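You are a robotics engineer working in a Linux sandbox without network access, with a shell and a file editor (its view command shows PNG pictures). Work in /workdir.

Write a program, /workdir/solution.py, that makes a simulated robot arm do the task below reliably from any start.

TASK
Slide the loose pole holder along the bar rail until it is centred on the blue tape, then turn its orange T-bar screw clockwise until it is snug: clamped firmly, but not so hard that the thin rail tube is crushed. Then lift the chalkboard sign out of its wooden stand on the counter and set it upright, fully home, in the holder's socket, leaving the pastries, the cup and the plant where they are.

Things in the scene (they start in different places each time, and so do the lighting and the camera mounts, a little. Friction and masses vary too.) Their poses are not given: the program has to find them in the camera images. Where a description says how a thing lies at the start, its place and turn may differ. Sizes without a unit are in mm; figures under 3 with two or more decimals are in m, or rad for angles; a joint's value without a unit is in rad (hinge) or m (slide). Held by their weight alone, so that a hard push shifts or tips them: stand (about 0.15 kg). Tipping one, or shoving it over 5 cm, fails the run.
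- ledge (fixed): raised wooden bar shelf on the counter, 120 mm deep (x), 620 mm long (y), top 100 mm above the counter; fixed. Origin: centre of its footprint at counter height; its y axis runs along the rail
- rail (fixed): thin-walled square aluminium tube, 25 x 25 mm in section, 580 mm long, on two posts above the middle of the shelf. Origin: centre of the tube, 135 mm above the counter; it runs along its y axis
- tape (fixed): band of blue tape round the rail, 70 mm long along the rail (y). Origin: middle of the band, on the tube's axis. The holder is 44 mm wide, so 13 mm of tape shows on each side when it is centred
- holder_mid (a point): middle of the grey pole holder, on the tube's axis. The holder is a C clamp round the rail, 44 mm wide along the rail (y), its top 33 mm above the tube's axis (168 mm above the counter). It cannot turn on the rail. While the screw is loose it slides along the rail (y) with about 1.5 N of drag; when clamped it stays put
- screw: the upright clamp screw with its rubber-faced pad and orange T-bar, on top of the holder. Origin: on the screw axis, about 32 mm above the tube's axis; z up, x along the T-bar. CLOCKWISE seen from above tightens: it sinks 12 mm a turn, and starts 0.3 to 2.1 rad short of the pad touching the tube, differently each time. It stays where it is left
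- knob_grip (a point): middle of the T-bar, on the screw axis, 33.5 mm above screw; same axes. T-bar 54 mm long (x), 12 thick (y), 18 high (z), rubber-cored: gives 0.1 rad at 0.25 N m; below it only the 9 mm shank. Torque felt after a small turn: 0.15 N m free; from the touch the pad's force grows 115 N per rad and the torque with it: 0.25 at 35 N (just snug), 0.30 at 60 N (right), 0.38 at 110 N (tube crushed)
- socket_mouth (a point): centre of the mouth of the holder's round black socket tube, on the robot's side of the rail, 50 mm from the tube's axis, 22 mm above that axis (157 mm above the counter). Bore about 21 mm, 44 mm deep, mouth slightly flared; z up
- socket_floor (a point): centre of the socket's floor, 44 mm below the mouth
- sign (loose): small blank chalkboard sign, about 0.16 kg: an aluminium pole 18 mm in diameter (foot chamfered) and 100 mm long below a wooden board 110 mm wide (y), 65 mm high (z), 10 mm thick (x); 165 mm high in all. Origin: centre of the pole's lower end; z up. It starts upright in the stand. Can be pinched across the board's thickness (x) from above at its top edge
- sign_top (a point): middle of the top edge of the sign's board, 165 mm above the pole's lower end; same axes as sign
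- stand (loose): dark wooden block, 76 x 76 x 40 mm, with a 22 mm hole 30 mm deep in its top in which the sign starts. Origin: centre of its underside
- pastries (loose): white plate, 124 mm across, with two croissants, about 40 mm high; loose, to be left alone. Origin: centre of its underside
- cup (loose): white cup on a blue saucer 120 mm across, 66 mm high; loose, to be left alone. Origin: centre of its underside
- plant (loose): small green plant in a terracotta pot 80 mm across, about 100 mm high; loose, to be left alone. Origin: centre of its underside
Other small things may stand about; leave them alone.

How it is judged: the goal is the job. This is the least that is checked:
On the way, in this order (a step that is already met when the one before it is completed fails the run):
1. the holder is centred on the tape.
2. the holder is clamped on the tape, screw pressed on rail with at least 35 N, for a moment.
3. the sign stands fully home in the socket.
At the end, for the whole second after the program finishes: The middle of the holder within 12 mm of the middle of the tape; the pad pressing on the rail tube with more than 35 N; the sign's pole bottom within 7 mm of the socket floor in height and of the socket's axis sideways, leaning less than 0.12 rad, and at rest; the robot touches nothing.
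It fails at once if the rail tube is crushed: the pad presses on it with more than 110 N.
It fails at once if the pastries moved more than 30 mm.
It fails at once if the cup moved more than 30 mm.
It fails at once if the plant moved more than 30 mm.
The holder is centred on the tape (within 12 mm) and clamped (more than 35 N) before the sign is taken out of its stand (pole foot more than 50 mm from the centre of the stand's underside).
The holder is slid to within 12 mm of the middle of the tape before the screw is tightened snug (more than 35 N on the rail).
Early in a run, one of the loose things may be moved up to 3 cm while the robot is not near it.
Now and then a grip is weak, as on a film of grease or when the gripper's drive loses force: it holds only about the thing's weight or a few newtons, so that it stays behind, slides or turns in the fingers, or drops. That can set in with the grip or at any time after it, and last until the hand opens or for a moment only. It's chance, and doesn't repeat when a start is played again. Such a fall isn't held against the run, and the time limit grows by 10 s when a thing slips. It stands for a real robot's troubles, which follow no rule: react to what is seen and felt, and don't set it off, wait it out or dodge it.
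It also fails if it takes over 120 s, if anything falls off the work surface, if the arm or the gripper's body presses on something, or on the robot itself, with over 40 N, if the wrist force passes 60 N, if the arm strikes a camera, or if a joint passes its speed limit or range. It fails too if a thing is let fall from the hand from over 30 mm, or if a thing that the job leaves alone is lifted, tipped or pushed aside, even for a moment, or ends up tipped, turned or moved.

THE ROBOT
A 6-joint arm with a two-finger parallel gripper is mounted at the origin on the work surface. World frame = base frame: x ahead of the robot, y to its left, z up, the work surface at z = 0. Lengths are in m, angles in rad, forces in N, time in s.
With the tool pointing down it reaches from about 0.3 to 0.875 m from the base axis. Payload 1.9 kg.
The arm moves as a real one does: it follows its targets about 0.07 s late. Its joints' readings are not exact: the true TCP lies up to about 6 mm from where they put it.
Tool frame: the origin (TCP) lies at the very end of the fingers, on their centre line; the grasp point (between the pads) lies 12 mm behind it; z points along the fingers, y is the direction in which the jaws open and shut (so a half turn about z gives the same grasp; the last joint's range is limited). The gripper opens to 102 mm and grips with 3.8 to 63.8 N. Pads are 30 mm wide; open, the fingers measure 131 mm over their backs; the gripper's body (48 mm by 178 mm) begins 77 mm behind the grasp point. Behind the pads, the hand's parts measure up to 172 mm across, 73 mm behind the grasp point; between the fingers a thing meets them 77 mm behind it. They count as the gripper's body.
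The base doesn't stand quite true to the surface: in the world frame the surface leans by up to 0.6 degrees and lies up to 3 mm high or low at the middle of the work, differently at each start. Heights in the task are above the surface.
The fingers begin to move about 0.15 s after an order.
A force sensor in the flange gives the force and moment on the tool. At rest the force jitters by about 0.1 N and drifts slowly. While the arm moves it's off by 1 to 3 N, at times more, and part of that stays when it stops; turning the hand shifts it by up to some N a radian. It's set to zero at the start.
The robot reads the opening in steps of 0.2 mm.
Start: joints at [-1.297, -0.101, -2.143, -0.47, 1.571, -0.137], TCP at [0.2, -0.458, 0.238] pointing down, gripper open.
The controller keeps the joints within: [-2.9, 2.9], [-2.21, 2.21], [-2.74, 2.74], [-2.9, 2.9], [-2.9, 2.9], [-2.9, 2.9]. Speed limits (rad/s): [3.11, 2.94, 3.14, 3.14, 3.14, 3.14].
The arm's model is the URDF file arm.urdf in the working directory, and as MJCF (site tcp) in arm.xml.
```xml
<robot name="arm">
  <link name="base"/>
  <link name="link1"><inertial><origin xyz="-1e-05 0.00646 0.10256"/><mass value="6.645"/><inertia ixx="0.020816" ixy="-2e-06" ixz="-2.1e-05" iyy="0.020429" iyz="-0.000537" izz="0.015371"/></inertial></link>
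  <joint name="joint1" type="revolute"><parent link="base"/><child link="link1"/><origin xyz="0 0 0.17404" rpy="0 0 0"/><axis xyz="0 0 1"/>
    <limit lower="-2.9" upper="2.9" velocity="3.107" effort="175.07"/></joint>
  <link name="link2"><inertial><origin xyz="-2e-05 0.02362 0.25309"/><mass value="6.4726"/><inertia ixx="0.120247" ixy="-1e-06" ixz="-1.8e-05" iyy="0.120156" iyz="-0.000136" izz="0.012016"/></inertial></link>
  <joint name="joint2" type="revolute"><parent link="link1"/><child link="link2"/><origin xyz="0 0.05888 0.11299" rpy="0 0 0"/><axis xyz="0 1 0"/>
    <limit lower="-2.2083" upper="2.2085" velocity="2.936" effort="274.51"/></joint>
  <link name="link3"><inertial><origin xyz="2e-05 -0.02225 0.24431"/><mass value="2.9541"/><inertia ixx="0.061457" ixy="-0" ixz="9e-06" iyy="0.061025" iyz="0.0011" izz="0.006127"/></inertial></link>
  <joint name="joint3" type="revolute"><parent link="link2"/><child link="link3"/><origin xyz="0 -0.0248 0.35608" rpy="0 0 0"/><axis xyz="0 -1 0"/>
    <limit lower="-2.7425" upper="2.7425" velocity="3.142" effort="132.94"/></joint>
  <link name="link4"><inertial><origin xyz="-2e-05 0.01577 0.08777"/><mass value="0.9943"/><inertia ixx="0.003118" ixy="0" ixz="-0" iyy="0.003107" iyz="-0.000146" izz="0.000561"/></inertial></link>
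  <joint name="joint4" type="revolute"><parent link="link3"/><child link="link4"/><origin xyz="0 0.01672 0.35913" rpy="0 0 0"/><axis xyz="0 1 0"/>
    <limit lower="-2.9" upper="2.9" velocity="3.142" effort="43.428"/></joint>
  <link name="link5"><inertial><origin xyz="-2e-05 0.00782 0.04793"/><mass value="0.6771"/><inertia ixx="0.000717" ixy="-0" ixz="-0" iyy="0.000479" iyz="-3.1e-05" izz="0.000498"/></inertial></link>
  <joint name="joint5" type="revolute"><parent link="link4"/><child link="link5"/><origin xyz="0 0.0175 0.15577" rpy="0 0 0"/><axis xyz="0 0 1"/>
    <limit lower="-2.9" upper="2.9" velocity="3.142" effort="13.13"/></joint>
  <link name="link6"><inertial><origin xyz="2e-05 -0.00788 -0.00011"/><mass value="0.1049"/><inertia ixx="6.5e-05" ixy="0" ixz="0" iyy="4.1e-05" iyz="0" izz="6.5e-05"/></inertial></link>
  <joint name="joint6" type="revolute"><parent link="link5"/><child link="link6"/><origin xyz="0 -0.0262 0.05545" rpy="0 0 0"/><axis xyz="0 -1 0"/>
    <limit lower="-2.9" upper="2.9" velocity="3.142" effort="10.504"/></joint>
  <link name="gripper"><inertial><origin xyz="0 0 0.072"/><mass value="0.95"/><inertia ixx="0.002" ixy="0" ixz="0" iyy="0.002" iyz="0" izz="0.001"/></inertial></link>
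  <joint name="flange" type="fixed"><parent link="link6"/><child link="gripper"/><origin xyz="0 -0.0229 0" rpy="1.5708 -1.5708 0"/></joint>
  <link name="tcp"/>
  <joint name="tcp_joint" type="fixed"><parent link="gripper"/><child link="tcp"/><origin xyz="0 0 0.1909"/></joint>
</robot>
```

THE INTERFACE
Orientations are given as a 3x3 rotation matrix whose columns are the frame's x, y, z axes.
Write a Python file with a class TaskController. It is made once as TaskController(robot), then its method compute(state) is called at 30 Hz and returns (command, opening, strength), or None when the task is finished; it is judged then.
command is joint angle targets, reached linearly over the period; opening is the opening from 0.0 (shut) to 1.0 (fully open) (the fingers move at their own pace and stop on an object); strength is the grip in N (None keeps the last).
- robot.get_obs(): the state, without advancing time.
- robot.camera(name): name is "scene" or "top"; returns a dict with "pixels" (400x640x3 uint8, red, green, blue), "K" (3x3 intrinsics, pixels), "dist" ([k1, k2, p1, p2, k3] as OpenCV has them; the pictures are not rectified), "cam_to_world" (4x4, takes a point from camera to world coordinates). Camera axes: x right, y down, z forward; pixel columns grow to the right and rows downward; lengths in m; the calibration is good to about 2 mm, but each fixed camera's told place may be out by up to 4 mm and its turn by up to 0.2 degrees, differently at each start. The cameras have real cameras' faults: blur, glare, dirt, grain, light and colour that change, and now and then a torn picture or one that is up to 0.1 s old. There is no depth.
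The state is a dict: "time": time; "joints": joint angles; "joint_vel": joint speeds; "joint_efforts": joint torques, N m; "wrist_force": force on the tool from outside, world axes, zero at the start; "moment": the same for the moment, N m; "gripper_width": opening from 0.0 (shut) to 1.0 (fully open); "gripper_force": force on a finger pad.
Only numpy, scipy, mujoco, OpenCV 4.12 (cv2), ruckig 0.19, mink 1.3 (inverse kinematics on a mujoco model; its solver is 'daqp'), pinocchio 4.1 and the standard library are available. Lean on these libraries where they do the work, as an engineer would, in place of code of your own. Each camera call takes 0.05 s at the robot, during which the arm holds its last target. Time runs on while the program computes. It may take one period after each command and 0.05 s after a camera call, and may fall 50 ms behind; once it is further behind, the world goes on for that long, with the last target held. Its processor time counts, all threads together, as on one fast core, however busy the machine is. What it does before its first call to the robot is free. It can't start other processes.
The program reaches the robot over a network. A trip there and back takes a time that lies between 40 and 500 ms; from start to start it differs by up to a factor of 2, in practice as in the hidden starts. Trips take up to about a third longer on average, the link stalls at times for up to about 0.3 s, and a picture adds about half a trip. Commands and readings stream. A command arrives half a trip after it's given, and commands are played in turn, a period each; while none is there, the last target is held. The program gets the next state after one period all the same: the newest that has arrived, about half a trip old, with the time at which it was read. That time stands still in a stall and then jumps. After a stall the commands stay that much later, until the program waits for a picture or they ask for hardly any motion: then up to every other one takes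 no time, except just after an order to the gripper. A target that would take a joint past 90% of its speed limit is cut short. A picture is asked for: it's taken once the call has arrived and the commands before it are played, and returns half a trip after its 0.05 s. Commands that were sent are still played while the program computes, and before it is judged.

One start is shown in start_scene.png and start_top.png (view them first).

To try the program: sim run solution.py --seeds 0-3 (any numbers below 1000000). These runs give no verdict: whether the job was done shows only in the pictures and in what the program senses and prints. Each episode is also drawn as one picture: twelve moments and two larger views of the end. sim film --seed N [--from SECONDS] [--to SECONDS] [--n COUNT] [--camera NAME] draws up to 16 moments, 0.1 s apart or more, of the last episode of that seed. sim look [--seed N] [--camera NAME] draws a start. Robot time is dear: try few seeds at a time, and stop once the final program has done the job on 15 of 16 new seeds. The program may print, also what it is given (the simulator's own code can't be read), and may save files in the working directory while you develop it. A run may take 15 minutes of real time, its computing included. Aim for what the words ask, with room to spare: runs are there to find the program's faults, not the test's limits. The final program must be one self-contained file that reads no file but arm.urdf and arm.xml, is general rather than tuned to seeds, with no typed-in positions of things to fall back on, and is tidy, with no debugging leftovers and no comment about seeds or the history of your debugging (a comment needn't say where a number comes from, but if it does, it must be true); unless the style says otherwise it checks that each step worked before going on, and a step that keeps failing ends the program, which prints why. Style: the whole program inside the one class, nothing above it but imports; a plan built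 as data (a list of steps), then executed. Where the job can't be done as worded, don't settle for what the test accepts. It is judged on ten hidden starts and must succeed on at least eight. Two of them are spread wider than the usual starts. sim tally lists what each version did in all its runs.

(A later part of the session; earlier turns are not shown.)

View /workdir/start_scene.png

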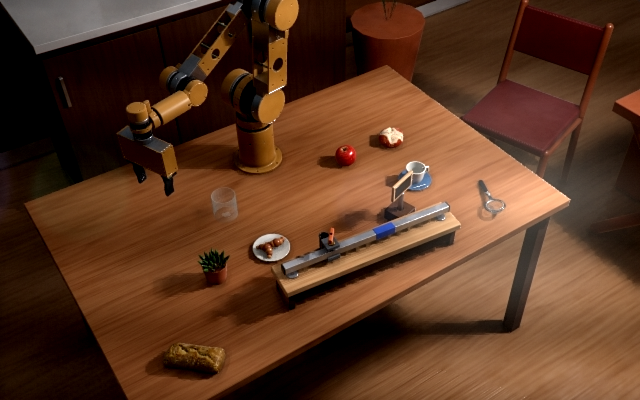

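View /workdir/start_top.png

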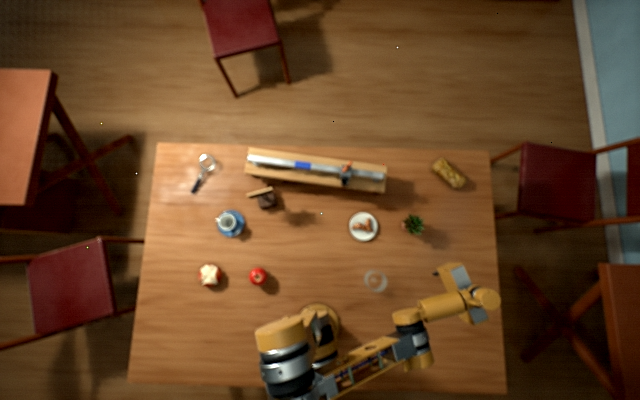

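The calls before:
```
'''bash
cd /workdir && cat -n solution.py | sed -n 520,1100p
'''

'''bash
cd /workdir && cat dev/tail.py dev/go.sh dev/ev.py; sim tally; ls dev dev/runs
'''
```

```text
   520	        for _ in range(90):
   521	            self.opening = max(0.0, self.opening - speed * self.PERIOD)
   522	            yield
   523	            widths = [reading["width"] for reading in list(self.history)[-5:]]
   524	            if widths[-1] > before - 0.001:
   525	                self.unloaded = self.sensed("wrench", 14)
   526	            elif np.ptp(widths) < 0.0003 and (self.sensed("grip") > 1 or widths[-1] < 0.002):
   527	                break
   528	        self.opening = 0.0
   529	        return self.sensed("width"), self.sensed("wrench") - self.unloaded
   530	
   531	    def release(self, opening):
   532	        self.opening = opening = min(opening, self.FULL_OPENING)
   533	        yield from self.wait_until(lambda: self.sensed("width", 1) > opening - 0.004)
   534	
   535	    # ------------------------------------------------------------------ pictures
   536	
   537	    def look(self):
   538	        """Parks the arm out of the cameras' way and takes a view with each."""
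   539	        if np.linalg.norm(self.pose[:2] - self.parking[:2]) > 0.01:
   540	            yield from self.rise(self.TRAVEL_Z)
   541	            yield from self.swing(np.r_[self.parking[:3], self.wrist_yaw(self.parking, self.pose[3])])
   542	        self.views = [self.take_view(name) for name in self.BLUR]
   543	        yield
   544	        return self.views
   545	
   546	    def take_view(self, name):
   547	        """Two pictures averaged, or three if the first two differ, so that a torn one is outvoted."""
   548	        shots = [self.robot.camera(name) for _ in range(2)]
   549	        images = self.even_out(shots)
   550	        difference = np.abs(cv2.blur(images[0] - images[1], (7, 7))).max(axis=2)
   551	        image = images.mean(axis=0)
   552	        if (difference > 30).mean() > 0.003:
   553	            a, b, c = self.even_out(shots + [self.robot.camera(name)])
   554	            image = np.maximum(np.minimum(a, b), np.minimum(np.maximum(a, b), c))
   555	        place = np.array(shots[0]["cam_to_world"])
   556	        return {"name": name, "image": image, "K": np.array(shots[0]["K"]), "dist": np.array(shots[0]["dist"]),
   557	                "R": place[:3, :3], "eye": place[:3, 3]}
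   558	
   559	    @staticmethod
   560	    def even_out(shots):
   561	        images = np.array([shot["pixels"] for shot in shots], np.float32)
   562	        levels = images[:, ::4, ::4].mean(axis=(1, 2), keepdims=True) + 1
   563	        return images * (levels.mean(axis=0) / levels)
   564	
   565	    @staticmethod
   566	    def project(view, points):
   567	        p = (np.asarray(points) - view["eye"]) @ view["R"]
   568	        x, y = p[..., 0] / p[..., 2], p[..., 1] / p[..., 2]
   569	        k1, k2, p1, p2, k3 = view["dist"]
   570	        r2 = x * x + y * y
   571	        radial = 1 + r2 * (k1 + r2 * (k2 + r2 * k3))
   572	        u = x * radial + 2 * p1 * x * y + p2 * (r2 + 2 * x * x)
   573	        v = y * radial + 2 * p2 * x * y + p1 * (r2 + 2 * y * y)
   574	        K = view["K"]
   575	        return np.stack([K[0, 0] * u + K[0, 2], K[1, 1] * v + K[1, 2]], axis=-1)
   576	
   577	    def sample(self, view, image, points):
   578	        """The image's values at a 2D array of world points."""
   579	        pixels = self.project(view, points).astype(np.float32)
   580	        return cv2.remap(image, pixels, None, cv2.INTER_LINEAR, borderMode=cv2.BORDER_REPLICATE)
   581	
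   582	    @staticmethod
   583	    def grid(xs, ys, z):
   584	        x, y = np.meshgrid(xs, ys, indexing="ij")
   585	        return np.stack([x, y, np.full(x.shape, z)], axis=-1)
   586	
   587	    # ------------------------------------------------------------------ seeing the things
   588	
   589	    def see_rail(self, views):
   590	        """The rail with its tape, the holder's place along it, the T-bar's angle, and each camera's shift."""
   591	        p = self.choose_holder(views, {**self.guess_tape(views), "slope": 0.0, "bar": 0.0, "sunk": 0.0}, [])
   592	        p["free side"] = np.sign(p["holder"]) or 1.0
   593	        p["rail yaw"] = self.guess_yaw(views, self.rail_frame(p), p["holder"] / 2, np.arange(-0.03, 0.031, 0.003))[0]
   594	        groups = [("holder", "socket"), ("tape",)]
   595	        for view in views:
   596	            p = self.align(view, p, groups, self.bar_room(p, 0.018))
   597	        options = self.vary(p, "holder", 0.002, 3)
   598	        p = options[np.argmin(self.misfits(views, self.rail_model, options, groups[:1], self.bar_room(p, 0.02)))]
   599	        shifts = {f"d{axis} {name}": error for name, error in self.CAMERA_ERROR.items() for axis in "xy"}
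   600	        prior = {**p, **dict.fromkeys(shifts, 0.0)}
   601	        spread = {"x": 0.02, "y": 0.02, "rail yaw": 0.004, "slope": 0.004, "holder": 0.02, **shifts}
   602	        p = self.fit(views, self.rail_model, p, spread, groups, 3, self.bar_room(p, 0.02), prior)
   603	        p["bar"] = prior["bar"] = self.guess_bar(views, p)
   604	        p = self.fit(views, self.rail_model, p, {**spread, "bar": 0.1}, [self.HOLDER_PARTS, ("tape",)], 4, None, prior)
   605	        for parts in (("tape",), self.HOLDER_PARTS):
   606	            self.require(self.best(views, self.rail_model, [p], parts)[1].max() > 0.2, f"the {parts[0]} is not to be seen")
   607	        return p
   608	
   609	    def align(self, view, p, groups, hidden=None):
   610	        """Searches for one camera's shift, coarsely and then finely. Its error is largest along its line of sight."""
   611	        sight = self.rail_frame(p)[0] - view["eye"]
   612	        R = self.turn(np.arctan2(sight[1], sight[0]))
   613	        keys = "dx " + view["name"], "dy " + view["name"]
   614	        reach = int(self.REACH * self.CAMERA_ERROR[view["name"]] / 0.004)
   615	        for middle, step, long, wide in ((self.shift(p, view) * self.MID, 0.004, reach, 2), (None, 0.002, 1, 1)):
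   616	            middle = self.shift(p, view) if middle is None else middle
   617	            shifts = self.grid(np.arange(-long, long + 1), np.arange(-wide, wide + 1), 0.0).reshape(-1, 3) * step @ R.T + middle
   618	            options = [{**p, **dict(zip(keys, shift))} for shift in shifts]
   619	            cost = self.misfits([view], self.rail_model, options, groups[:1], hidden, self.LAM)
   620	            cost += self.WT * self.misfits([view], self.rail_model, options, groups[1:], hidden, self.LAM)
   621	            cost += self.PRI * (np.linalg.norm(shifts, axis=1) / self.CAMERA_ERROR[view["name"]]) ** 2
   622	            p = options[np.argmin(cost)]
   623	        return p
   624	
   625	    LAM, WT, PRI, REACH, MID = 2.0, 0.5, 0.02, 3.0, 0.5
   626	
   627	    def see_holder(self, views):
   628	        """The holder's new place on a rail that has been seen before."""
   629	        p = self.choose_holder(views, self.rail, [-0.008, 0.008])
   630	        spread = {"holder": 0.02, "bar": 0.05, **dict.fromkeys(self.shifts(), 0.001)}
   631	        p = self.fit(views, self.rail_model, p, spread, [self.HOLDER_PARTS + ("tape",)], 6)
   632	        self.require(self.best(views, self.rail_model, [p], self.HOLDER_PARTS)[1].max() > 0.3, "the holder is not to be seen")
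   633	        return p
   634	
   635	    def choose_holder(self, views, p, expected):
   636	        found = []
   637	        for along, score in [(along, 1.0) for along in expected] + self.guess_holders(views, p):
   638	            guess = {**p, "holder": along, "span": (min(along, 0) - 0.1, max(along, 0) + 0.1)}
   639	            guess, likeness = self.best(views, self.rail_model, self.vary(guess, "holder", 0.0035, 3), self.HOLDER_PARTS)
   640	            found.append((likeness.sum() + 0.3 * min(score, 1.0), guess))
   641	        return max(found, key=lambda item: item[0])[1]
   642	
   643	    def see_sign(self, views):
   644	        """The sign in its stand."""
   645	        upright = {"z": self.BOARD_Z, "roll": 0.0, "pitch": 0.0, "stand x": 0.0, "stand y": 0.0, **self.shifts()}
   646	        spread = {"x": 0.02, "y": 0.02, "z": 0.002, "yaw": 0.3, "stand yaw": 0.3}
   647	        found = []
   648	        for guess in self.guess_signs(views):
   649	            options = [{**upright, **guess, "stand yaw": angle} for angle in np.arange(4) * np.pi / 8]
   650	            p = self.best(views, self.sign_model, options, self.SIGN_PARTS, self.behind_rail)[0]
   651	            p = self.fit(views, self.sign_model, p, spread, [self.SIGN_PARTS], 2, self.behind_rail)
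   652	            found.append(self.best(views, self.sign_model, [p], self.SIGN_PARTS, self.behind_rail))
   653	        p = max(found, key=lambda item: item[1].sum())[0]
   654	        p = self.fit(views, self.sign_model, p, spread, [self.SIGN_PARTS], 3, self.behind_rail, {**p, **upright})
   655	        spread.update({"stand x": 0.001, "stand y": 0.001, "roll": 0.02, "pitch": 0.02})
   656	        p = self.fit(views, self.sign_model, p, spread, [self.SIGN_PARTS], 5, self.behind_rail, {**p, **upright})
   657	        likeness = self.best(views, self.sign_model, [p], self.SIGN_PARTS, self.behind_rail)[1]
   658	        self.require(likeness.max() > 0.5, "no upright sign is to be seen")
   659	        return p
   660	
   661	    def see_held(self):
   662	        """How the sign hangs between the fingers."""
   663	        views, hand = [self.take_view("scene")], self.sensed("pose")
   664	
   665	        def model(held, view):
   666	            return self.sign_model(self.held_pose(held, hand), view)
   667	
   668	        def hidden(view):
   669	            return self.hand_model(hand, view)
   670	
   671	        scanned = self.held
   672	        for first, second in ((("rise", 0.005, 7), ("slide", 0.005, 2)), (("roll", 0.05, 4), ("slide", 0.004, 1))):
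   673	            options = [option for row in self.vary(scanned, *first) for option in self.vary(row, *second)]
   674	            scanned = options[np.argmin(self.misfits(views, model, options, [self.SIGN_PARTS], hidden))]
   675	        found = [(1.3, self.held)]
   676	        for start, spread, bonus in ((self.held, 0.015, 1.1), (scanned, 0.05, 1.0)):
   677	            held = self.fit(views, model, start, {"slide": 0.01, "rise": 0.01, "roll": spread}, [self.SIGN_PARTS], 6, hidden)
   678	            found.append((bonus * self.evidence(views[0], model(held, views[0]), self.SIGN_PARTS, hidden), held))
   679	        return max(found, key=lambda item: item[0])[1]
   680	
   681	    def is_seated(self, views):
   682	        """Whether the sign is seen upright and fully home in the socket."""
   683	        x, y, z = self.socket_mouth() + [0, 0, self.FOOT_TO_BOARD - self.SOCKET_DEPTH]
   684	        home = {**self.shifts(), "x": x, "y": y, "z": z, "yaw": self.rail["rail yaw"], "roll": 0.0, "pitch": 0.0}
   685	        options = self.vary(home, "yaw", 0.1, 5)
   686	        p = options[np.argmin(self.misfits(views, self.sign_model, options, [("board",)]))]
   687	        spread = {"x": 0.004, "y": 0.004, "z": 0.004, "yaw": 0.3, "roll": 0.03, "pitch": 0.03}
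   688	        p = self.fit(views, self.sign_model, p, spread, [("board",)], 6)
   689	        return (self.best(views, self.sign_model, [p], ("board",))[1].max() > 0.4 and p["z"] - z < 0.007
   690	                and np.hypot(p["x"] - x, p["y"] - y) < 0.012 and np.hypot(p["roll"], p["pitch"]) < 0.1)
   691	
   692	    # ------------------------------------------------------------------ rough searches
   693	
   694	    @staticmethod
   695	    def peaks(score, count, radius):
   696	        score, found = score.copy(), []
   697	        for _ in range(count):
   698	            at = np.unravel_index(np.argmax(score), score.shape)
   699	            found.append(at)
   700	            score[tuple(slice(max(0, i - radius), i + radius + 1) for i in at)] = -np.inf
   701	        return found
   702	
   703	    def patch(self, image, yaw, xs, ys):
   704	        """Mean of a map over a turned pattern of points, for every place of the pattern's origin."""
   705	        offsets = np.round(self.grid(xs, ys, 0.0).reshape(-1, 3) @ self.turn(yaw)[:2].T / self.CELL).astype(int)
   706	        n, (h, w) = int(np.abs(offsets).max()), image.shape
   707	        padded = cv2.copyMakeBorder(image, n, n, n, n, cv2.BORDER_REPLICATE)
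   708	        return sum(padded[n + i:n + i + h, n + j:n + j + w] for i, j in offsets) / len(offsets)
   709	
   710	    def guess_tape(self, views):
   711	        """A blue band of the tape's size, within the arm's reach, that long straight edges run through."""
   712	        area = self.grid(np.arange(0.3, 0.95, self.CELL), np.arange(-0.6, 0.6, self.CELL), self.RAIL_Z + 0.006)
   713	        across, along = np.array([-0.007, 0, 0.007]), np.array([0.005, 0.016, 0.027])
   714	        maps = []
   715	        for view in views:
   716	            r, g, b = cv2.split(self.sample(view, cv2.GaussianBlur(view["image"], (3, 3), 0.7), area))
   717	            blue = np.maximum(0, (b - 0.7 * r - 0.3 * g) / (b + r + 20))
   718	            band = np.zeros_like(blue)
   719	            for yaw in np.arange(-0.9, 0.91, 0.3):
   720	                inside = np.minimum(self.patch(blue, yaw, across, along), self.patch(blue, yaw, across, -along))
   721	                around = [self.patch(blue, yaw, [0.03 * side], [-0.02, 0, 0.02]) for side in (-1, 1)]
   722	                around += [self.patch(blue, yaw, across, [0.05 * side]) for side in (-1, 1)]
   723	                band = np.maximum(band, inside - np.max(around, axis=0))
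   724	            maps.append(np.sqrt(band))
   725	        total = sum(cv2.dilate(band, np.ones((5, 5))) + 0.2 * band for band in maps)
   726	        found = []
   727	        for at in self.peaks(total, 3, 10):
   728	            yaw, lines = self.guess_yaw(views, (area[at], np.eye(3)), 0.0, np.arange(-1.0, 1.0, 0.02))
   729	            found.append((total[at] * lines, at, yaw))
   730	        _, at, yaw = max(found)
   731	        p = {"x": area[at][0], "y": area[at][1], "rail yaw": yaw}
   732	        for view, band in zip(views, maps):
   733	            near = np.where(np.linalg.norm(area - area[at], axis=2) < 0.014, band, 0)
   734	            own = self.peaks(near, 1, 0)[0] if near.max() > 0.15 else at
   735	            p["dx " + view["name"]], p["dy " + view["name"]] = (area[own] - area[at])[:2]
   736	        return p
   737	
   738	    def guess_yaw(self, views, frame, along, turns):
   739	        """The direction of the straight edges over the shelf near a place in `frame`, and how clear they are."""
   740	        origin, R = frame
   741	        strip = self.grid(np.arange(-0.06, 0.061, 0.003), np.arange(-0.22, 0.22, 0.008), -0.035)
   742	        points = np.concatenate([strip @ (R @ self.turn(turn)).T + origin + along * R[:, 1] for turn in turns])
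   743	        lines = np.zeros(len(turns))
   744	        for view in views:
   745	            edges = np.diff(self.sample(view, view["image"], points).reshape(len(turns), *strip.shape), axis=1)
< truncated lines 227-297 >
...- origin) @ R
   817	        h, w, (first, last) = self.RAIL_WIDTH / 2, 0.022, p["span"]
   818	        cuts = np.linspace(first - 0.03, last + 0.03, 9)
   819	        shelf = [("shelf", self.box(-0.06, 0.06, a, b, -0.035, -0.035)) for a, b in zip(cuts, cuts[1:])]
   820	        cuts = np.r_[np.linspace(first, -0.035, 5), np.linspace(0.035, last, 5)]
   821	        rail = [("tape" if i == 4 else "rail", self.box(-h, h, cuts[i], cuts[i + 1], -h, h)) for i in range(9)]
   822	        if eye[1] < 0:
   823	            rail.reverse()
   824	        at = np.array([0, p["holder"], 0])
   825	        jaw, back, top = ([("holder", self.box(-0.031, x, -w, w, z0, z1) + at)]
   826	                          for x, z0, z1 in ((0.015, -0.029, -0.013), (-0.02, -0.013, 0.017), (0.015, 0.017, 0.033)))
   827	        socket = [("socket", self.cylinder(self.SOCKET_X, 0.016, -0.026, 0.022) + at),
   828	                  ("bore", self.cylinder(self.SOCKET_X, 0.013, 0.022, 0.022) + at)]
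   829	        bar = self.box(-0.027, 0.027, -0.0055, 0.0055, 0.057, 0.075) @ self.turn(p["bar"]).T - [0, 0, p["sunk"]]
   830	        screw = [("nut", self.cylinder(0, 0.012, 0.033, 0.036) + at),
   831	                 ("shank", self.cylinder(0, 0.0045, 0.036, 0.055) + at), ("bar", bar + at)]
   832	        middle = socket + jaw + back + rail + top if eye[0] > 0 else jaw + rail + back + top + socket
   833	        R[2, 1] = p["slope"]
   834	        return [(name, prism @ R.T + origin + self.shift(p, view)) for name, prism in shelf + middle + screw]
   835	
   836	    def bar_room(self, p, radius):
   837	        """For each view, a disc round the T-bar."""
   838	        origin, R = self.rail_frame(p)
   839	        disc = self.cylinder(0, radius, 0.06, 0.07) + origin + p["holder"] * R[:, 1]
   840	        return lambda view: [("bar", disc + self.shift(p, view))]
   841	
   842	    def behind_rail(self, view):
   843	        """What hides the stand from a camera beyond the rail."""
   844	        beyond = self.in_rail(view["eye"])[0] > 0
   845	        return self.rail_model({**self.rail, "span": (-0.45, 0.45)}, view) if beyond else []
   846	
   847	    def sign_model(self, p, view):
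   848	        middle, R = self.sign_pose(p)
   849	        middle = middle + self.shift(p, view)
   850	        face = 0.005 * np.sign((view["eye"] - middle) @ R[:, 0])
   851	        parts = [("pole", self.cylinder(0, 0.009, 0.03 * ("stand yaw" in p) - self.FOOT_TO_BOARD, -0.0325)),
   852	                 ("board", self.box(-0.005, 0.005, -0.055, 0.055, -0.0325, 0.0325)),
   853	                 ("slate", self.box(face, face, -0.0465, 0.0465, -0.024, 0.024))]
   854	        parts = [(name, prism @ R.T + middle) for name, prism in parts]
   855	        if "stand yaw" in p:
   856	            base = middle - 0.1175 * R[:, 2] + [p["stand x"], p["stand y"], -0.025]
   857	            parts.insert(0, ("stand", self.box(-0.038, 0.038, -0.038, 0.038, 0, 0.04) @ self.turn(p["stand yaw"]).T + base))
   858	        return parts
   859	
   860	    def hand_model(self, hand, view):
   861	        boxes = self.box(-0.017, 0.017, -0.022, 0.022, -0.004, 0.085), self.box(-0.026, 0.026, -0.091, 0.091, 0.08, 0.2)
   862	        return [("hand", box @ self.turn(hand[3]).T + hand[:3] + self.shift(self.rail, view)) for box in boxes]
   863	
   864	    # ------------------------------------------------------------------ comparing models with pictures
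   865	
   866	    def draw(self, view, parts, corner, size, fine):
   867	        """A picture of face numbers, `fine` times finer than the camera's, and each face's usual colour."""
   868	        labels = np.zeros((size[1] * fine, size[0] * fine), np.uint8)
   869	        pixels = self.project(view, np.concatenate([prism.reshape(-1, 3) for _, prism in parts]))
   870	        pixels = np.round(((pixels - corner + 0.5) * fine - 0.5) * 16).astype(np.int32)
   871	        shades, start = [self.SHADES["background"]], 0
   872	        for name, prism in parts:
   873	            n = prism.shape[1]
   874	            low, high = pixels[start:start + n].tolist(), pixels[start + n:start + 2 * n].tolist()
   875	            start += 2 * n
   876	            sides = [(i * 4 // n, [low[i - 1], low[i], high[i], high[i - 1]]) for i in range(n)]
   877	            for number, face in sides + [(4, high), (4, low[::-1])]:
   878	                a, b, c = face[0], face[len(face) // 3], face[-(len(face) // 3)]
   879	                if (b[0] - a[0]) * (c[1] - a[1]) < (b[1] - a[1]) * (c[0] - a[0]):
   880	                    cv2.fillConvexPoly(labels, np.array(face, np.int32), min(len(shades) + number, 255), cv2.LINE_8, 4)
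   881	            shades += [[self.SIDE_LIGHT * value for value in self.SHADES[name]]] * 4 + [self.SHADES[name]]
   882	        return labels, shades
   883	
   884	    def window(self, view, parts, names, hidden):
   885	        """The pixels on and around the named parts, but for those that `hidden` covers."""
   886	        parts = [part for part in parts if part[0] in names]
   887	        pixels = self.project(view, np.concatenate([prism.reshape(-1, 3) for _, prism in parts]))
   888	        extent = np.array(view["image"].shape[1::-1])
   889	        corner = np.clip(pixels.min(axis=0).astype(int) - 6, 0, extent - 16)
   890	        size = np.clip(pixels.max(axis=0).astype(int) + 8, corner + 16, extent) - corner
   891	        disc = cv2.getStructuringElement(cv2.MORPH_ELLIPSE, (7, 7))
   892	        mask = cv2.dilate(self.draw(view, parts, corner, size, 1)[0], disc) > 0
   893	        if hidden and hidden(view):
   894	            mask &= cv2.dilate(self.draw(view, hidden(view), corner, size, 1)[0], np.ones((3, 3))) == 0
   895	        v, u = np.nonzero(mask)
   896	        cells = np.c_[u, v] / 9.0
   897	        nodes = np.unique(np.concatenate([np.floor(cells) + step for step in ((0, 0), (0, 1), (1, 0), (1, 1))]), axis=0)
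   898	        smooth = np.maximum(0, 1 - np.abs(cells[:, None] - nodes)).prod(axis=2).astype(np.float32)
   899	        rows, columns = (np.arange(length * self.FINE) // self.FINE for length in size[::-1])
   900	        return {"view": view, "corner": corner, "size": size, "mask": mask, "smooth": smooth,
   901	                "pixel": (rows[:, None] * size[0] + columns).ravel(),
   902	                "seen": view["image"][v + corner[1], u + corner[0]], "weight": np.ones(len(u), np.float32)}
   903	
   904	    def as_seen(self, window, sums):
   905	        """From sums over each pixel's samples to what the camera's blur makes of them in the window."""
   906	        image = sums.reshape(*window["mask"].shape, -1).astype(np.float32) / self.FINE ** 2
   907	        return cv2.GaussianBlur(image, (5, 5), self.BLUR[window["view"]["name"]]).reshape(image.shape)[window["mask"]]
   908	
   909	    @staticmethod
   910	    def exposed(shades, share, seen):
   911	        """The shades as this picture would show them, glare and all: its histograms are matched channel by channel."""
   912	        drawn, seen = np.sort(share @ shades, axis=0), np.sort(seen, axis=0)
   913	        ranks = [(np.searchsorted(d, s - 0.02) + np.searchsorted(d, s + 0.02)) // 2 for d, s in zip(drawn.T, shades.T)]
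   914	        return np.take_along_axis(seen, np.minimum(np.transpose(ranks), len(seen) - 1), axis=0)
   915	
   916	    def paint(self, window, parts):
   917	        """Solves for the faces' colours and a smooth background that explain the window best. A face may stray
   918	        from its usual colour, more freely in brightness than in hue."""
   919	        labels, shades = self.draw(window["view"], parts, window["corner"], window["size"], self.FINE)
   920	        used = np.union1d(0, np.flatnonzero(np.bincount(labels.ravel())))
   921	        column = np.zeros(256, int)
   922	        column[used] = np.arange(len(used))
   923	        counts = np.bincount(window["pixel"] * len(used) + column[labels.ravel()], minlength=window["mask"].size * len(used))
   924	        share = self.as_seen(window, counts)
   925	        A = np.c_[share[:, 1:], share[:, :1] * window["smooth"]]
   926	        faces, nodes = len(used) - 1, window["smooth"].shape[1]
   927	        usual = self.exposed(np.array(shades)[np.r_[used[1:], np.zeros(nodes, int)]], A, window["seen"]) @ self.OPPONENT.T
   928	        seen = window["seen"] @ self.OPPONENT.T
   929	        weighted = A.T * window["weight"]
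   930	        pulls = np.outer(self.COLOUR_PULL, np.r_[np.ones(faces), np.full(nodes, 0.1)])
   931	        solvers = np.array([np.linalg.inv(weighted @ A + np.diag(pull)) @ weighted for pull in pulls], np.float32)
   932	        stray = np.einsum("ckn,nc->kc", solvers, seen - A @ usual)
   933	        colours = usual + stray
   934	        error = seen - A @ colours
   935	        palette = np.zeros((256, 3), np.float32)
   936	        palette[used[1:]] = colours[:faces]
   937	        return {"A": A, "solvers": solvers, "palette": palette, "behind": window["smooth"] @ colours[faces:], "error": error,
   938	                "cost": ((error ** 2).sum() + (pulls.T * stray ** 2).sum()) / error.size}
   939	
   940	    def change(self, window, painted, before, after):
   941	        """How the window's pixels change from one state of a painted model to another."""
   942	        a, b = (self.draw(window["view"], parts, window["corner"], window["size"], self.FINE)[0].ravel() for parts in (before, after))
   943	        where = np.flatnonzero(a != b)
   944	        a, b = a[where], b[where]
   945	        steps = np.c_[painted["palette"][b] - painted["palette"][a], (b == 0) * 1.0 - (a == 0)]
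   946	        image = self.as_seen(window, np.stack([np.bincount(window["pixel"][where], step, window["mask"].size) for step in steps.T], axis=1))
   947	        return image[:, :3] + image[:, 3:] * painted["behind"]
   948	
   949	    def fit(self, views, model, start, spread, groups, rounds, hidden=None, prior=None):
   950	        """Robust Gauss-Newton fit of the parameters in `spread`, which also says how far each is likely to be
   951	        from `prior`. The colours are free, so the light does not matter. Each group of parts gets a window."""
   952	        p, prior, keys = dict(start), prior or start, list(spread)
   953	        stiffness = np.array([spread[key] for key in keys]) ** -2.0
   954	        steps = np.array([self.ANGLE_STEPS.get(key, 0.0012) for key in keys])
   955	        for round_ in range(rounds):
   956	            if round_ % 3 == 0:
   957	                windows = [self.window(view, model(p, view), names, hidden) for view in views for names in groups]
   958	            H, g = np.diag(stiffness), stiffness * [prior[key] - p[key] for key in keys]
   959	            for window in (window for window in windows if len(window["seen"]) > 20):
   960	                view = window["view"]
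   961	                painted = self.paint(window, model(p, view))
   962	                misfit = np.sqrt((painted["error"] ** 2).mean(axis=1))
   963	                noise = 1.5 * np.median(misfit) + 2.0
   964	                J = np.zeros((3, len(misfit), len(keys)), np.float32)
   965	                for i, (key, step) in enumerate(zip(keys, steps)):
   966	                    if key[:3] not in ("dx ", "dy ") or key[3:] == view["name"]:
   967	                        before, after = (model({**p, key: p[key] + d}, view) for d in (-step, step))
   968	                        J[..., i] = self.change(window, painted, before, after).T / (2 * step)
   969	                weighted = (J * window["weight"][:, None]).reshape(-1, len(keys)).T / (8 * noise ** 2)
   970	                H += weighted @ (J - painted["A"] @ (painted["solvers"] @ J)).reshape(-1, len(keys))
   971	                g += weighted @ painted["error"].T.ravel()
   972	                window["weight"] = 1 / (1 + (misfit / (2 * noise)) ** 2)
   973	            for key, step in zip(keys, np.clip(1.1 * np.linalg.solve(H, g), -3 * steps, 3 * steps)):
   974	                p[key] += float(step)
   975	        return p
   976	
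   977	    def misfits(self, views, model, options, groups, hidden=None, lam=0.0):
   978	        """For each of several parameter sets, how much of the views it leaves unexplained with free colours."""
   979	        cost = np.zeros(len(options))
   980	        for view in views:
   981	            models = [model(p, view) for p in options]
   982	            for names in groups:
   983	                window = self.window(view, sum(models, []), names, hidden)
   984	                if len(window["seen"]) > 20:
   985	                    cost += [np.log(self.paint(window, parts)["cost"] + 4) - (lam and lam * self.likeness(window, parts)) for parts in models]
   986	        return cost
   987	
   988	    def evidence(self, view, parts, names, hidden=None):
   989	        """How many times better the parts explain their window than a smooth background does."""
   990	        window = self.window(view, parts, names, hidden)
   991	        smooth, seen = window["smooth"], window["seen"] - window["seen"].mean(axis=0)
   992	        error = seen - smooth @ np.linalg.solve(smooth.T @ smooth + 0.15 * np.eye(smooth.shape[1]), smooth.T @ seen)
   993	        return (np.mean(error ** 2) + 4) / (self.paint(window, parts)["cost"] + 4)
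   994	
   995	    def likeness(self, window, parts):
   996	        """Correlation of a window's edges with those of the model in its usual colours."""
   997	        view, (u, v), (w, h) = window["view"], window["corner"], window["size"]
   998	        labels, shades = self.draw(view, parts, window["corner"], window["size"], 3)
   999	        drawn = cv2.resize(np.float32(shades)[labels], (w, h), interpolation=cv2.INTER_AREA)
  1000	        drawn = cv2.GaussianBlur(drawn, (5, 5), self.BLUR[view["name"]])
  1001	        a, b = ((cv2.GaussianBlur(image, (0, 0), 0.8) - cv2.GaussianBlur(image, (0, 0), 2.0))[window["mask"]]
  1002	                for image in (drawn, view["image"][v:v + h, u:u + w]))
  1003	        return float((a * b).sum() / np.sqrt((a * a).sum() * ((b * b).sum() + b.size) + 1e-9))
  1004	
  1005	    @staticmethod
  1006	    def vary(p, key, step, count):
  1007	        return [{**p, key: p[key] + i * step} for i in range(-count, count + 1)]
  1008	
  1009	    def best(self, views, model, options, names, hidden=None):
  1010	        """The one of several parameter sets that looks most like the views, and its likeness to each."""
  1011	        scores = np.zeros((len(options), len(views)))
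  1012	        for i, view in enumerate(views):
  1013	            models = [model(p, view) for p in options]
  1014	            window = self.window(view, sum(models, []), names, hidden)
  1015	            if len(window["seen"]) > 20:
  1016	                scores[:, i] = [self.likeness(window, parts) for parts in models]
  1017	        winner = np.argmax(scores.sum(axis=1))
  1018	        return options[winner], scores[winner]
```

```text


import pickle as _pk
_Base = TaskController
class TaskController(_Base):
    def __init__(self, robot):
        self.D = {'log': [], 'shots': [], 'events': []}; self.tag = ''; me = self
        class R:
            def camera(s, n):
                c = robot.camera(n); me.D['shots'].append(dict(c, name=n, tag=me.tag, time=me.now(), pose=me.pose.copy())); return c
            def get_obs(s): return robot.get_obs()
        np.set_printoptions(suppress=True, precision=3, linewidth=200)
        super().__init__(R())
    def now(self): return self.history[-1]['time']
    def make_plan(self):
        def wrap(st):
            def act():
                self.tag = st.name; t = self.now(); self.notes = []
                try: yield from st.action()
                finally:
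                    self.D['events'].append((st.name, t, self.now(), *[dict(d) if d else None for d in (self.rail, self.sign, self.held)]))
                    print('%5.1f %s: %s' % (self.now(), st.name, ' '.join(self.notes[-1:] if st.name == 'find the sign' else self.notes)), self.info(st.name))
            return st._replace(action=act)
        return [wrap(s) for s in super().make_plan()]
    def info(self, n):
        f = lambda d, ks: ' '.join('%s=%.1f' % (k, d[k] * 1e3) for k in ks) if d else ''
        if n == 'find the holder': return f(self.rail, ['x', 'y', 'rail yaw', 'holder', 'bar'])
        if n in ('check the slide', 'feel the rail', 'check the clamp'): return f(self.rail, ['holder', 'bar', 'dx scene', 'dy scene', 'dx top', 'dy top'])
        if 'screw' in n: return 'turned=%.2f' % (self.rail['sunk'] / self.THREAD)
        if n == 'check the sign' and 'z' in self.last: return 'off=%s' % ((np.array([self.last[k] for k in 'xyz'])-self.socket_mouth()-[0,0,.0885])*1e3).round(1)+f(self.last, ['roll', 'pitch'])
        if n == 'find the sign': return f(self.sign, ['x', 'y', 'z', 'yaw', 'roll', 'pitch'])
        if n == 'carry the sign': return f(self.held, ['slide', 'rise', 'roll'])
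        if n == 'seat the sign': return 'tcp z - rise=%.1f maxMxy=%.2f' % (1e3*(self.sensed('pose',1)[2]+self.held['rise']-.2455), max(np.hypot(*(h['wrench'][3:5]-self.history[0]['wrench'][3:5])) for h in list(self.history)[:50]))
        return ''
    def best(self, views, model, options, *a):
        r = super().best(views, model, options, *a)
        if len(options) == 1 and hasattr(self, 'notes'): self.notes.append('L' + '/'.join('%.2f' % v for v in r[1]))
        return r
    def pinch(self, *a, **k):
        w, wr = yield from super().pinch(*a, **k)
        self.notes.append('w=%.1f g=%.1f Mz=%.2f' % (w * 1e3, self.sensed('grip'), wr[5])); return w, wr
    def turn_by(self, a):
        T = yield from super().turn_by(a)
        self.notes.append('T=%.3f' % T); return T
    def fit(self, *a, **k):
        self.last = super().fit(*a, **k); return self.last
    def evidence(self, *a):
        e = super().evidence(*a); self.notes.append('E%.1f' % e); return e
    def compute(self, state):
        r = super().compute(state)
        self.D['log'].append(dict(state, cmd=self.pose.copy(), tcp=self.history[-1]['pose'], tag=self.tag, op=self.opening))
        if r is None or (state['time'] > 118 and not self.D.get('saved')):
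            self.D['saved'] = True
            k = int(abs(self.D['shots'][0]['cam_to_world'][0, 3]) * 1e6); print('id', k)
            _pk.dump(self.D, open('/workdir/dev/run%d.pkl' % k, 'wb'))
        return r
#!/bin/bash
cd /workdir; cat solution.py dev/tail.py $2 > dev/logged.py; sim run dev/logged.py --seeds $1 > dev/o.txt 2>&1; cat dev/o.txt; cat dev/o.txt >> dev/all.txt
mkdir -p dev/runs; python3 - <<'P'
import re,os
for b in re.split(r'(?m)^seed ',open('dev/o.txt').read())[1:]:
    m=re.search(r' id (\d+)',b)
    if m: os.rename(f'dev/run{m[1]}.pkl','dev/runs/r%s.pkl'%re.match(r'\d+',b)[0])
P
import sys; sys.path.insert(0,'dev')
from off import *
np.set_printoptions(suppress=True,precision=2,linewidth=220)
def run(a):
    f,opt=a; V=TaskController(None); V.__dict__.update(opt); V.require=lambda c,r:None
    vs=views(V,pickle.load(open(f,'rb'))); t=time.process_time(); p=V.rail=V.see_rail(vs); t=time.process_time()-t; s=V.see_sign(vs); L=lambda *a:V.best(vs,*a)[1]
    return np.r_[L(V.rail_model,[p],('tape',)),L(V.rail_model,[p],V.HOLDER_PARTS),L(V.sign_model,[s],V.SIGN_PARTS,V.behind_rail),(s['z']-.1425)*1e3,p['holder']*1e3,p['bar'],t]
if __name__=='__main__':
    import multiprocessing as mp
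    fs=sorted(glob.glob('dev/starts/*'))
    for opt in eval(sys.argv[1]):
        r=np.array(mp.Pool(4).map(run,[(f,opt) for f in fs])); print(opt,'mean',r.mean(0),'zstd %.2f'%r[:,6].std())
        for f,x in zip(fs,r):
            if min(x[2:6])<.25 or abs(x[6])>6.5 or x[7]>-90: print('   ',f[11:-4].ljust(5),x)
version 1, dev/grab.py: 2 runs, on seeds 0-1; peak wrist force 0 N, highest fall 0 mm, largest shift of a thing to be left alone 0 mm
version 2, dev/grab.py: 38 runs, on seeds 2-15,200-223; peak wrist force 0 N, highest fall 0 mm, largest shift of a thing to be left alone 0 mm
version 3, dev/exp1.py: 2 runs, on seeds 3-4; peak wrist force 24 N, highest fall 0 mm, largest shift of a thing to be left alone 0 mm
version 4, dev/exp2.py: 2 runs, on seeds 3-4; peak wrist force 14 N, highest fall 0 mm, largest shift of a thing to be left alone 0 mm
version 5, dev/logged.py: 4 runs, on seeds 0-3; peak wrist force 41 N, highest fall 0 mm, largest shift of a thing to be left alone 8 mm
version 6, dev/logged.py: 4 runs, on seeds 9-12; peak wrist force 25 N, highest fall 0 mm, largest shift of a thing to be left alone 5 mm
version 7, dev/logged.py: 5 runs, on seeds 4-8; peak wrist force 26 N, highest fall 0 mm, largest shift of a thing to be left alone 2 mm
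version 8, dev/logged.py: 8 runs, on seeds 100-107; peak wrist force 26 N, highest fall 0 mm, largest shift of a thing to be left alone 4 mm
The program as it stands hasn't run.
dev:
all.txt
cal.py
cal2.py
dbg.py
ev.py
exp1.py
exp2.py
go.sh
grab.py
held.py
log_622.pkl
log_692.pkl
logged.py
o.txt
off.py
ov.py
p.png
p1.png
plot.py
rails.pkl
replay.py
runs
scene.png
scene0.png
scene1.png
signs.pkl
starts
tail.py
top.png
tq.py
ts.py
tv.py
vis.py
z.png
z1.png
z2.png

dev/runs:
r0.pkl
r1.pkl
r10.pkl
r100.pkl
r101.pkl
r102.pkl
r103.pkl
r104.pkl
r105.pkl
r106.pkl
r107.pkl
r11.pkl
r12.pkl
r2.pkl
r3.pkl
r4.pkl
r5.pkl
r6.pkl
r7.pkl
r8.pkl
r9.pkl
```

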